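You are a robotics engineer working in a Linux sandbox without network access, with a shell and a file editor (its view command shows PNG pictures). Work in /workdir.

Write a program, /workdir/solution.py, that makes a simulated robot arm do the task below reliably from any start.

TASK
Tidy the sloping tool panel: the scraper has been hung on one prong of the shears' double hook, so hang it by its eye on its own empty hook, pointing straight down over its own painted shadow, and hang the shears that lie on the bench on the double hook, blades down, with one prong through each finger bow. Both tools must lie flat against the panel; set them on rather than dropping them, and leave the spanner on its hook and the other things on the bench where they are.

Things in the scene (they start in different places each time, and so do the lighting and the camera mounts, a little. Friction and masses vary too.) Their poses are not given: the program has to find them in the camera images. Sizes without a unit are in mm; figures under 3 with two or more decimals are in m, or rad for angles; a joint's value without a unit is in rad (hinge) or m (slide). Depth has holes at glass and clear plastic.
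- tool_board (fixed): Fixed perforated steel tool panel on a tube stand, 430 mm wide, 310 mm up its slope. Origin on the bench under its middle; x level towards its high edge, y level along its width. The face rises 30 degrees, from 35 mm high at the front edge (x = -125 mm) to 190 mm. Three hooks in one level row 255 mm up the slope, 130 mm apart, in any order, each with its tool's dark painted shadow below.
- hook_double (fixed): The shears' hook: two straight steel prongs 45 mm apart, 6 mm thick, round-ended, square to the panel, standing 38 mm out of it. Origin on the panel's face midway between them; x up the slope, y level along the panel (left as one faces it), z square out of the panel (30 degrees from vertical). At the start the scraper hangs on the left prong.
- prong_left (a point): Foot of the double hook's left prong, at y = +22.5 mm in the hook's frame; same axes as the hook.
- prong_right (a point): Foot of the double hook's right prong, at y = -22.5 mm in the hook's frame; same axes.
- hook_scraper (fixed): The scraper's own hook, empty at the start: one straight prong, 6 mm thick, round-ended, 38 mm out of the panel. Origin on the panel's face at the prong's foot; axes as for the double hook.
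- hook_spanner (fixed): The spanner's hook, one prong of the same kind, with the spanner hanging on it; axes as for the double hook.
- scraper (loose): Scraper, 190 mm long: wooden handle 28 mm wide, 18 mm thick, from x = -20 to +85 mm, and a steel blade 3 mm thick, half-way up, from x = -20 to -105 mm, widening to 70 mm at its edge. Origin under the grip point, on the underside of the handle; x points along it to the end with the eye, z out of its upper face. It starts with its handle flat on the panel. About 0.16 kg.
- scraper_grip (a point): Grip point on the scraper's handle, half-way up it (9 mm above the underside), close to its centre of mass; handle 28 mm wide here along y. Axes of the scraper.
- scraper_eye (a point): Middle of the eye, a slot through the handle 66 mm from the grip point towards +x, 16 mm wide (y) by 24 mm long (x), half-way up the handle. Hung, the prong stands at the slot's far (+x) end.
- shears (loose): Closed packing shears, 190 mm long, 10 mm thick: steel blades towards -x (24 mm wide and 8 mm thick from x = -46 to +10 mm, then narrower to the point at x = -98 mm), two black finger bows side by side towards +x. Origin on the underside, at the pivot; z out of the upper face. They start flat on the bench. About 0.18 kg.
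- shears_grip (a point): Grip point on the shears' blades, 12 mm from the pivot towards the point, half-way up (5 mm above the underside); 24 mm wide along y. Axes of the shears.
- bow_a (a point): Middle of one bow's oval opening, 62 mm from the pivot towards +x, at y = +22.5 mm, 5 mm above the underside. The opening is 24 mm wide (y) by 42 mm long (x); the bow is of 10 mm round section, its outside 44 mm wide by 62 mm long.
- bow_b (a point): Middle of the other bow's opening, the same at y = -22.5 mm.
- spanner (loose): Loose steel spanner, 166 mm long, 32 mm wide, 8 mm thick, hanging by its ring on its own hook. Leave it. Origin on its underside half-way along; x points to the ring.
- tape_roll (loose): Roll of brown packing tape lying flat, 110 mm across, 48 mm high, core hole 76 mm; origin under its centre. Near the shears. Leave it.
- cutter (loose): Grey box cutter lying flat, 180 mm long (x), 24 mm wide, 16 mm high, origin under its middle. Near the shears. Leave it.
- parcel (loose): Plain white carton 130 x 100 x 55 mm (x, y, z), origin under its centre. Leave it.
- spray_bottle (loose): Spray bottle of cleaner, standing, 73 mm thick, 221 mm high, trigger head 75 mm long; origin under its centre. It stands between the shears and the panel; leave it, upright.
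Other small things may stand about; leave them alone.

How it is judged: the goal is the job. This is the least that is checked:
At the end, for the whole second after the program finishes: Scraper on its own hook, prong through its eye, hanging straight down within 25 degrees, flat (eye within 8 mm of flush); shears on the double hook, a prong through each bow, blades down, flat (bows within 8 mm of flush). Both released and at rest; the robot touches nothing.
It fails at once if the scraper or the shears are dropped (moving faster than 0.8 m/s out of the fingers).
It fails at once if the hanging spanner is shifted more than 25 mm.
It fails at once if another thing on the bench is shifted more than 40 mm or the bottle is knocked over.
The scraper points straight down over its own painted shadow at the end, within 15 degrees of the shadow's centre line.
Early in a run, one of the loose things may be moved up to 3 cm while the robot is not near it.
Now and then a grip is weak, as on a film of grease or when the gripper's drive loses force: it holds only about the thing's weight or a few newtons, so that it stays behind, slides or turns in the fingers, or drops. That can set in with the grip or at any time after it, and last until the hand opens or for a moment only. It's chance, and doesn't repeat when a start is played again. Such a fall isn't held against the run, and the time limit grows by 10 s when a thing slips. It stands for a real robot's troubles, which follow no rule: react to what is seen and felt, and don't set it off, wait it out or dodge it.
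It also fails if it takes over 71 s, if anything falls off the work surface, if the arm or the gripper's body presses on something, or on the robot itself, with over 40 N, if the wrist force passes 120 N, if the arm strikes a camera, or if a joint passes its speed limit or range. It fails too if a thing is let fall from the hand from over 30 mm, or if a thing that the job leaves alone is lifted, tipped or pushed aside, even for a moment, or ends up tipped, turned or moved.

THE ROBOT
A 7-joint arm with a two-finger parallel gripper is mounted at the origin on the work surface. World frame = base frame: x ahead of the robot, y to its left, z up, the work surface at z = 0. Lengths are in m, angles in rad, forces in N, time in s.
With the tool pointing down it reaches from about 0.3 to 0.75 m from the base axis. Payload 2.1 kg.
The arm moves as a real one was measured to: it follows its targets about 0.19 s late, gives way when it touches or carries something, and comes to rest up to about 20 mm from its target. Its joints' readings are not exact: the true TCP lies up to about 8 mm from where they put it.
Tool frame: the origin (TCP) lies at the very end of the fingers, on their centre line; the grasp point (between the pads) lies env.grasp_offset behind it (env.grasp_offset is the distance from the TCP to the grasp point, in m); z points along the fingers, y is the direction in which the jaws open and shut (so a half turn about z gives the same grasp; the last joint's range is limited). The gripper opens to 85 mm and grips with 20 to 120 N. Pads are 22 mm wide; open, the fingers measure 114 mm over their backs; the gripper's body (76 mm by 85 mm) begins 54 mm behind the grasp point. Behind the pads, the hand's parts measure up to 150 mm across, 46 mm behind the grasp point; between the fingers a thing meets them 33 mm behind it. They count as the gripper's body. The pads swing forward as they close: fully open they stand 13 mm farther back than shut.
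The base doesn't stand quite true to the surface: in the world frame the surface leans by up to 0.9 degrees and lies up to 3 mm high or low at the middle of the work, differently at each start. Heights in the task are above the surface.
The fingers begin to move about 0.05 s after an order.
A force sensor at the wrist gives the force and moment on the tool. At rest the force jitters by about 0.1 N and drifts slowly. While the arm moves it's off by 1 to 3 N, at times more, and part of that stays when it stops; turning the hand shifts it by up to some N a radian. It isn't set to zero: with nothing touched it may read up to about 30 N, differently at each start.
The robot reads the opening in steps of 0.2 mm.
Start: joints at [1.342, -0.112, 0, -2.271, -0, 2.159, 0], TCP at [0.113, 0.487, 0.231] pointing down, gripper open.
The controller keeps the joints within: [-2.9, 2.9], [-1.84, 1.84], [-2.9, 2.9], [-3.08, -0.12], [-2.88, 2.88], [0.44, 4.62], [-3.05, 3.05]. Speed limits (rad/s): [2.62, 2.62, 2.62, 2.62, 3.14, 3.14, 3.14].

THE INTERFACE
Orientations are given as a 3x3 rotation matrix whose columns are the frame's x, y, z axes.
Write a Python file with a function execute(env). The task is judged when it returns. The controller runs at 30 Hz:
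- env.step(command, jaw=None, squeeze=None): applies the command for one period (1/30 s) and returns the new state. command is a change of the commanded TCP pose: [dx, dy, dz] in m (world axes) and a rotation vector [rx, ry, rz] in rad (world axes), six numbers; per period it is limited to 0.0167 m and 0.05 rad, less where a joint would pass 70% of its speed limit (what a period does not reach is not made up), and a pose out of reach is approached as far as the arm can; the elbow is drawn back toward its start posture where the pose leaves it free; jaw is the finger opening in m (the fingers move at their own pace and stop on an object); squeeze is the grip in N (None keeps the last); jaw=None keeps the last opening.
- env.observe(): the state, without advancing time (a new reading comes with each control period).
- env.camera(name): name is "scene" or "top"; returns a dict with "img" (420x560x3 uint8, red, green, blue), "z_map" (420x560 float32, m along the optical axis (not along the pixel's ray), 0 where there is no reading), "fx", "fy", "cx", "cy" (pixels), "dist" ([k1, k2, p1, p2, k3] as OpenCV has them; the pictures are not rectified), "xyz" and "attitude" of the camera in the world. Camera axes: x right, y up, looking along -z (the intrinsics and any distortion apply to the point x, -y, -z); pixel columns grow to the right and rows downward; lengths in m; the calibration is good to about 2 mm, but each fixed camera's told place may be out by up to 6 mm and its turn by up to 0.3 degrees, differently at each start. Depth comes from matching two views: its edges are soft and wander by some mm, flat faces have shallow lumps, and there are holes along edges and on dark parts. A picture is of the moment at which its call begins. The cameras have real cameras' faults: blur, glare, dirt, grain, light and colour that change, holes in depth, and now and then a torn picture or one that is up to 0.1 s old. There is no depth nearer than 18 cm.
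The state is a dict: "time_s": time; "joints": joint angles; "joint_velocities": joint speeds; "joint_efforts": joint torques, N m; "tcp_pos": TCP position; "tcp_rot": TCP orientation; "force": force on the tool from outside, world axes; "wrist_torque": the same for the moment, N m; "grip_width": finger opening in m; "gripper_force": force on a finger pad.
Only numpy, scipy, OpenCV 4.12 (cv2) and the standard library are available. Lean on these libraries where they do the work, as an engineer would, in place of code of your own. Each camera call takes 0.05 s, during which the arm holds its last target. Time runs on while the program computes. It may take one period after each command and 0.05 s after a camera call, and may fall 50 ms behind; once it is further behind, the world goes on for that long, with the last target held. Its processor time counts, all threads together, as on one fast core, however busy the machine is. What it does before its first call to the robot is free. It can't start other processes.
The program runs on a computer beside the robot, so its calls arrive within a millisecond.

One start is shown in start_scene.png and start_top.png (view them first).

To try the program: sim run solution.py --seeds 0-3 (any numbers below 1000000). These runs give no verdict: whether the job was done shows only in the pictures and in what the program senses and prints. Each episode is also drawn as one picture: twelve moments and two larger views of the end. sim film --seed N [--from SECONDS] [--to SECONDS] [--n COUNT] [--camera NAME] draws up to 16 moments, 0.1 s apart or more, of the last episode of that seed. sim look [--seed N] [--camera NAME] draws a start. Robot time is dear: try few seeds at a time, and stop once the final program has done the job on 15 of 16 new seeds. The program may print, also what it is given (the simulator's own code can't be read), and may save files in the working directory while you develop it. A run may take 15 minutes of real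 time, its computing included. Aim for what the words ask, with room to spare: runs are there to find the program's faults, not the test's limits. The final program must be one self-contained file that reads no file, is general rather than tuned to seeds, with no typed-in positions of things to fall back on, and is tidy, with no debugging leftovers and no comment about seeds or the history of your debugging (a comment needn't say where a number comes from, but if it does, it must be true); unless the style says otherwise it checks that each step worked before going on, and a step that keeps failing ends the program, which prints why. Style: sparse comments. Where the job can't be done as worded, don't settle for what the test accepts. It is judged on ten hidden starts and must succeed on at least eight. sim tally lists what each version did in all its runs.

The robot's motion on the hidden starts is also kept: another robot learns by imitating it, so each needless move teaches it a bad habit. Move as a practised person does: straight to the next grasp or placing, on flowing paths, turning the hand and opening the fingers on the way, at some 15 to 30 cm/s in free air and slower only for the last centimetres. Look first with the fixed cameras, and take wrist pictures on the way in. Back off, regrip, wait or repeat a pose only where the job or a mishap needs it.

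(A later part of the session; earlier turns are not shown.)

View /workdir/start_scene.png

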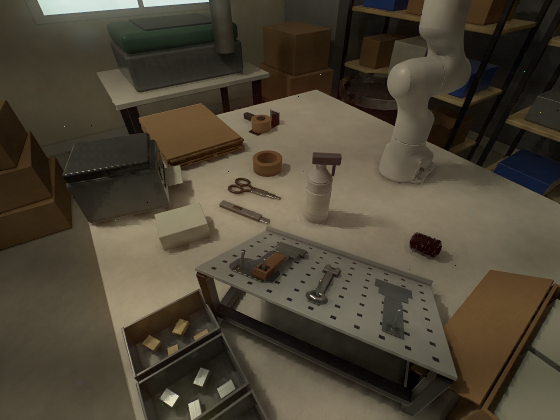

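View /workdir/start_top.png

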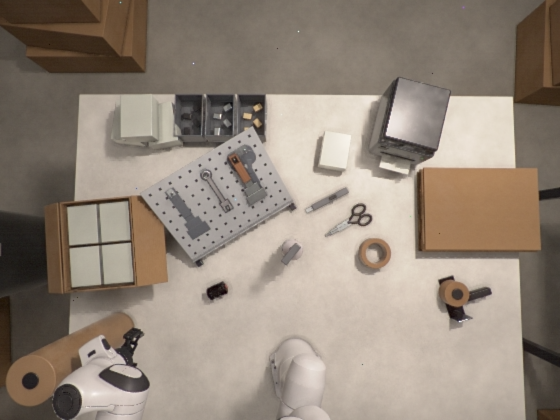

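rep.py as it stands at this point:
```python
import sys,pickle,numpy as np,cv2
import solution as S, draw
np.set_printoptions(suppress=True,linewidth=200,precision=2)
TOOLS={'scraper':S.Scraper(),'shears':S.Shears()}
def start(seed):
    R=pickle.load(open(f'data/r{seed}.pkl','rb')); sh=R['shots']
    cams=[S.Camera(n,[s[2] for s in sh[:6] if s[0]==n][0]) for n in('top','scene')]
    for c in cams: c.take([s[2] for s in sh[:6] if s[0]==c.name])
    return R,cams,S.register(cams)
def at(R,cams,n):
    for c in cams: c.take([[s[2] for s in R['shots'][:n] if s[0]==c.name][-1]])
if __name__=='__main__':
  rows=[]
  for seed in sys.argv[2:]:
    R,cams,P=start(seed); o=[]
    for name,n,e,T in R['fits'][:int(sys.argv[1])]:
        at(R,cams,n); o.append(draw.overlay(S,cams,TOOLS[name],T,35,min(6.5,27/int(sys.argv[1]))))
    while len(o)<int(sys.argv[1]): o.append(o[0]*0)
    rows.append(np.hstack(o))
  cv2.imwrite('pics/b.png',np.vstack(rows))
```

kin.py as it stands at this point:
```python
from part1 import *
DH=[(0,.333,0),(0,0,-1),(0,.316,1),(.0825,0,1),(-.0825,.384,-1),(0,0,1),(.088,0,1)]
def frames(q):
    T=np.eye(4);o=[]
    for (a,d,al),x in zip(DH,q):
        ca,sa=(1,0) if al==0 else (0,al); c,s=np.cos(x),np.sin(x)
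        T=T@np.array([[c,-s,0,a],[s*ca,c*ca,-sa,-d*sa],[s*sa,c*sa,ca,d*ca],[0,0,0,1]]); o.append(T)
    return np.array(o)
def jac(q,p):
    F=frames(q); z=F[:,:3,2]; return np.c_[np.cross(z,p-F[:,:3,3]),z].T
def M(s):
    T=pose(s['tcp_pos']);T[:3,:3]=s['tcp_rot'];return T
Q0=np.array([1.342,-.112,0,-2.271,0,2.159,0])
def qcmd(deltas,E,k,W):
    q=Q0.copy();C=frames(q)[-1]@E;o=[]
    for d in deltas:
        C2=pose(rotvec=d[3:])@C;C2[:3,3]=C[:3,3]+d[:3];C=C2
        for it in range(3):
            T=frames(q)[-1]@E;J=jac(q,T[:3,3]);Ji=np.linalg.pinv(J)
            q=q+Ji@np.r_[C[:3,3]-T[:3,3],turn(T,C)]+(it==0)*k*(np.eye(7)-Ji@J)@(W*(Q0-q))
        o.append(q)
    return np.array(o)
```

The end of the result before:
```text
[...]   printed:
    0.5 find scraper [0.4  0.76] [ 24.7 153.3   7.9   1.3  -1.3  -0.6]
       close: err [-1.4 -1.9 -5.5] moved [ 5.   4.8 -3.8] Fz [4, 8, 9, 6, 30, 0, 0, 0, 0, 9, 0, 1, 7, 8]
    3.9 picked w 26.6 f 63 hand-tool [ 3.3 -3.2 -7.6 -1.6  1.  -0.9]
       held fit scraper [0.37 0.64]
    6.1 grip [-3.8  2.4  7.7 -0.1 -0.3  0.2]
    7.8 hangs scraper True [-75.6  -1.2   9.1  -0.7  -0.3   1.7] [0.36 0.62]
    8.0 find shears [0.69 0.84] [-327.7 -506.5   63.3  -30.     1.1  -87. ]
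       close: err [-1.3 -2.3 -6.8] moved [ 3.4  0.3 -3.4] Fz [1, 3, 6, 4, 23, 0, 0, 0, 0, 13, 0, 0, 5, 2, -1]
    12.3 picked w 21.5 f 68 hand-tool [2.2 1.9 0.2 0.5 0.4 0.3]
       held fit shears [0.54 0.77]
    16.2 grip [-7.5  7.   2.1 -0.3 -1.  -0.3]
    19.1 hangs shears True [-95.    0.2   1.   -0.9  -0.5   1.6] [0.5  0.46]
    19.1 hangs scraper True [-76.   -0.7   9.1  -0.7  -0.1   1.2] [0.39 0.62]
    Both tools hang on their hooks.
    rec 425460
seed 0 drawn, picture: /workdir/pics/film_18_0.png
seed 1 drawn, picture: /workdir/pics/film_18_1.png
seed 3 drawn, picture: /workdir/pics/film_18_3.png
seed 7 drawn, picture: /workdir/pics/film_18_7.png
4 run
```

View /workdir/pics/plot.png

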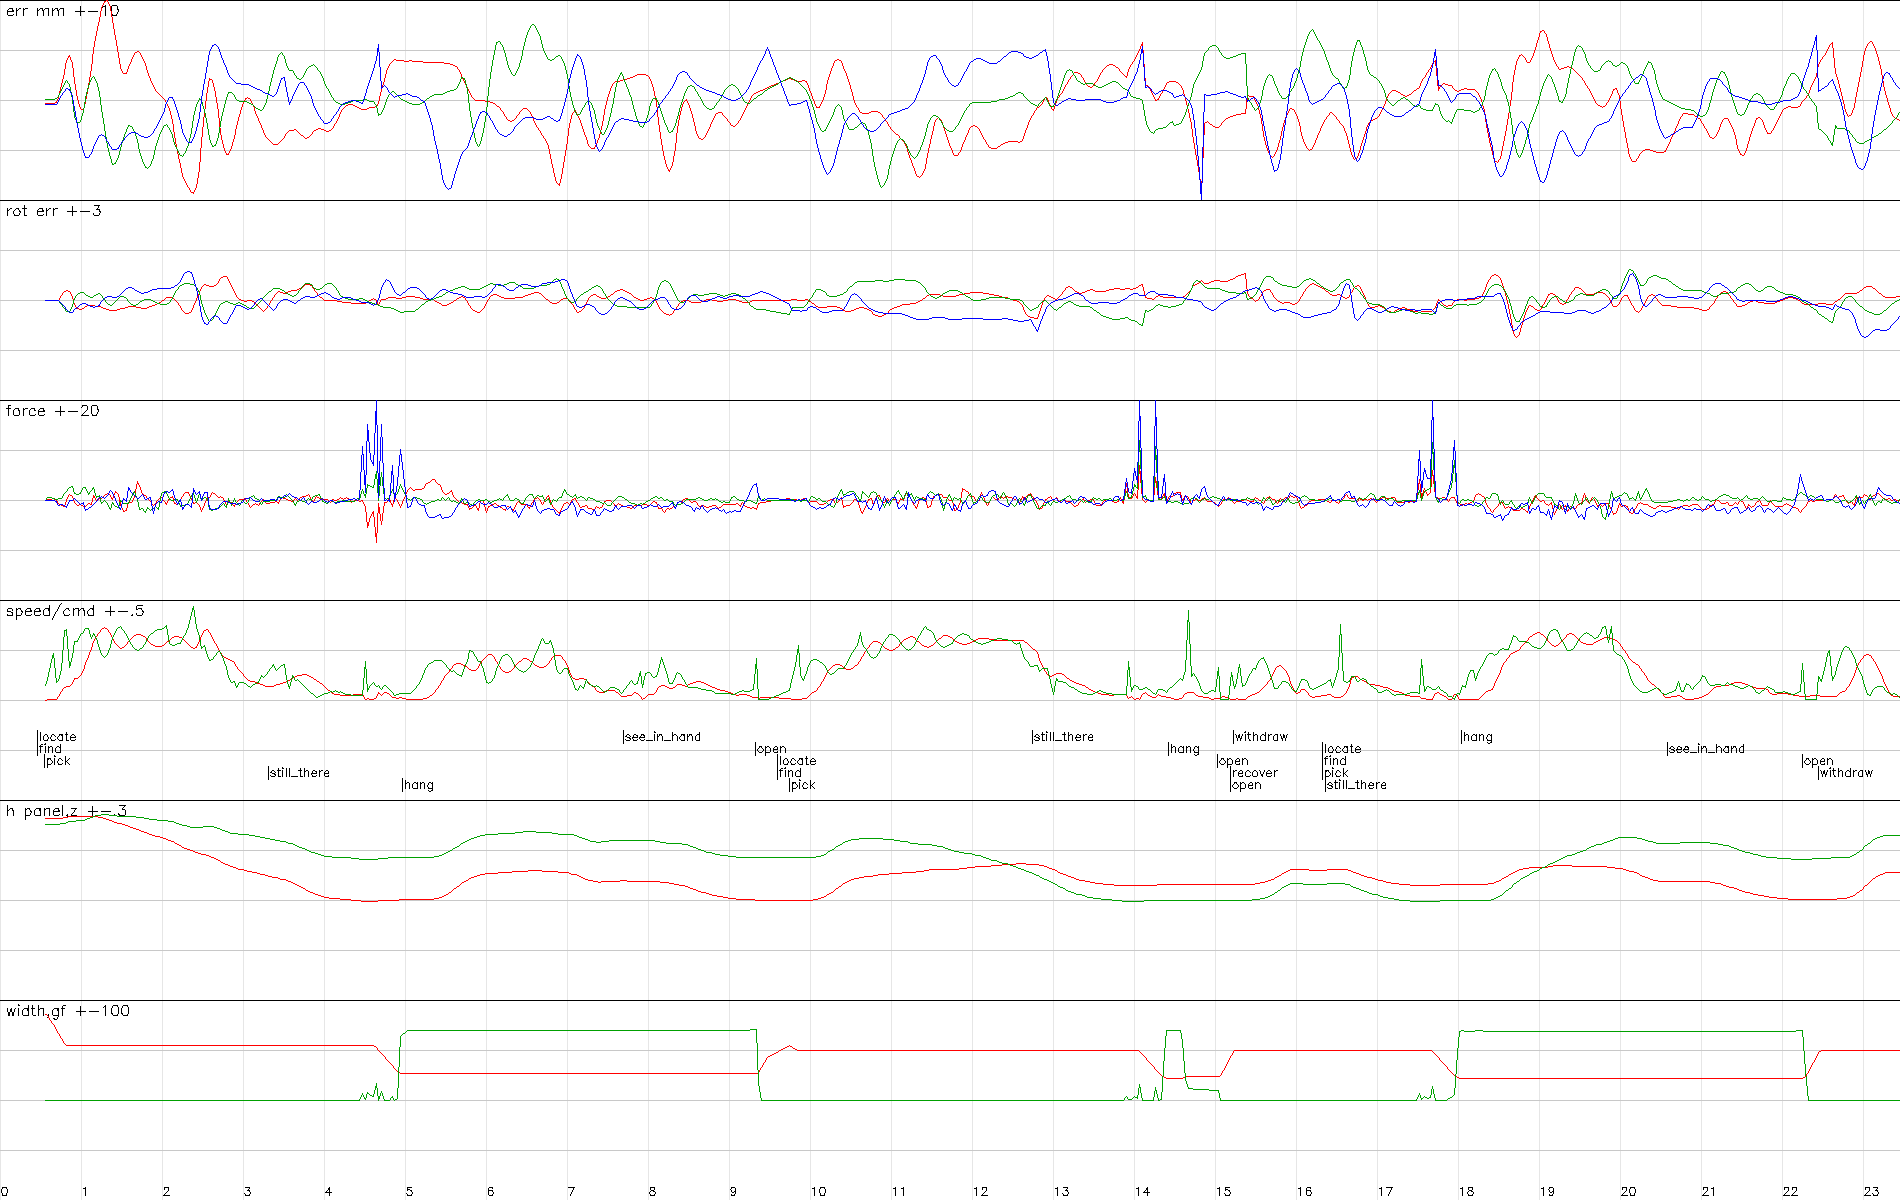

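```bash
cd /workdir; cat > clr.py <<'E'
from rep import *
from kin import M
from scipy.spatial import cKDTree
ims=[]
for seed in sys.argv[1:]:
    R,cams,P=start(seed); B=P@S.PANEL_TO_BENCH; im=cv2.resize(np.uint8(np.clip(cams[0].img*cams[0].balance*150,0,255))[...,::-1],None,fx=2,fy=2).copy()
    pts=np.vstack([c.cloud() for c in cams]); h=S.apply(np.linalg.inv(B),pts)[:,2]; L=S.apply(np.linalg.inv(P),pts)
    bot=pts[(h>.06)&(h<.26)&(abs(pts[:,1]+.02)<.12)&(pts[:,0]>.22)&(pts[:,0]<.5)&((L[:,0]<-.19)|(L[:,1]<-.25))]; K=cKDTree(bot)
    g=[];gt=[];gl=[]
    for c,j,s,ref,held in R['steps']:
        T=M(s); g.append((K.query(S.apply(T,S.HAND[:,:3]))[0]-S.HAND[:,3]).min())
        gt.append(K.query(S.apply(T,[[x,0,0] for x in np.linspace(-.105,.105,8)]))[0].min() if held else 1)
        F=S.joint_frames(s['joints'])[:,:3,3]; gl.append(K.query(np.linspace(F[3:-1],F[4:],8).reshape(-1,3))[0].min())
        p=s['tcp_pos'].copy(); z=p[2]; p[2]=min(z,.12)*0+z; cv2.circle(im,tuple(np.int32(cams[0].project(p)*2)),2,(0,0,255) if held else (255,0,0),-1)
    print(seed,'bottle gap hand %.0f tool %.0f arm axis %.0f'%(min(g)*1e3,min(gt)*1e3,min(gl)*1e3),'max z',max(s[2]['tcp_pos'][2] for s in R['steps'][90:]).round(3)); ims.append(im[200:720,160:830])
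while len(ims)%3: ims.append(ims[0]*0)
cv2.imwrite('pics/a.png',np.vstack([np.hstack(ims[i:i+3]) for i in range(0,len(ims),3)]))
E
python3 clr.py 0 1 3 7
```

View /workdir/pics/a.png

View /workdir/pics/film_18_7.png

```text
0 bottle gap hand 75 tool 67 arm axis 165 max z 0.239
1 bottle gap hand 46 tool 76 arm axis 170 max z 0.207
3 bottle gap hand 66 tool 72 arm axis 182 max z 0.205
7 bottle gap hand 62 tool 67 arm axis 186 max z 0.214
```

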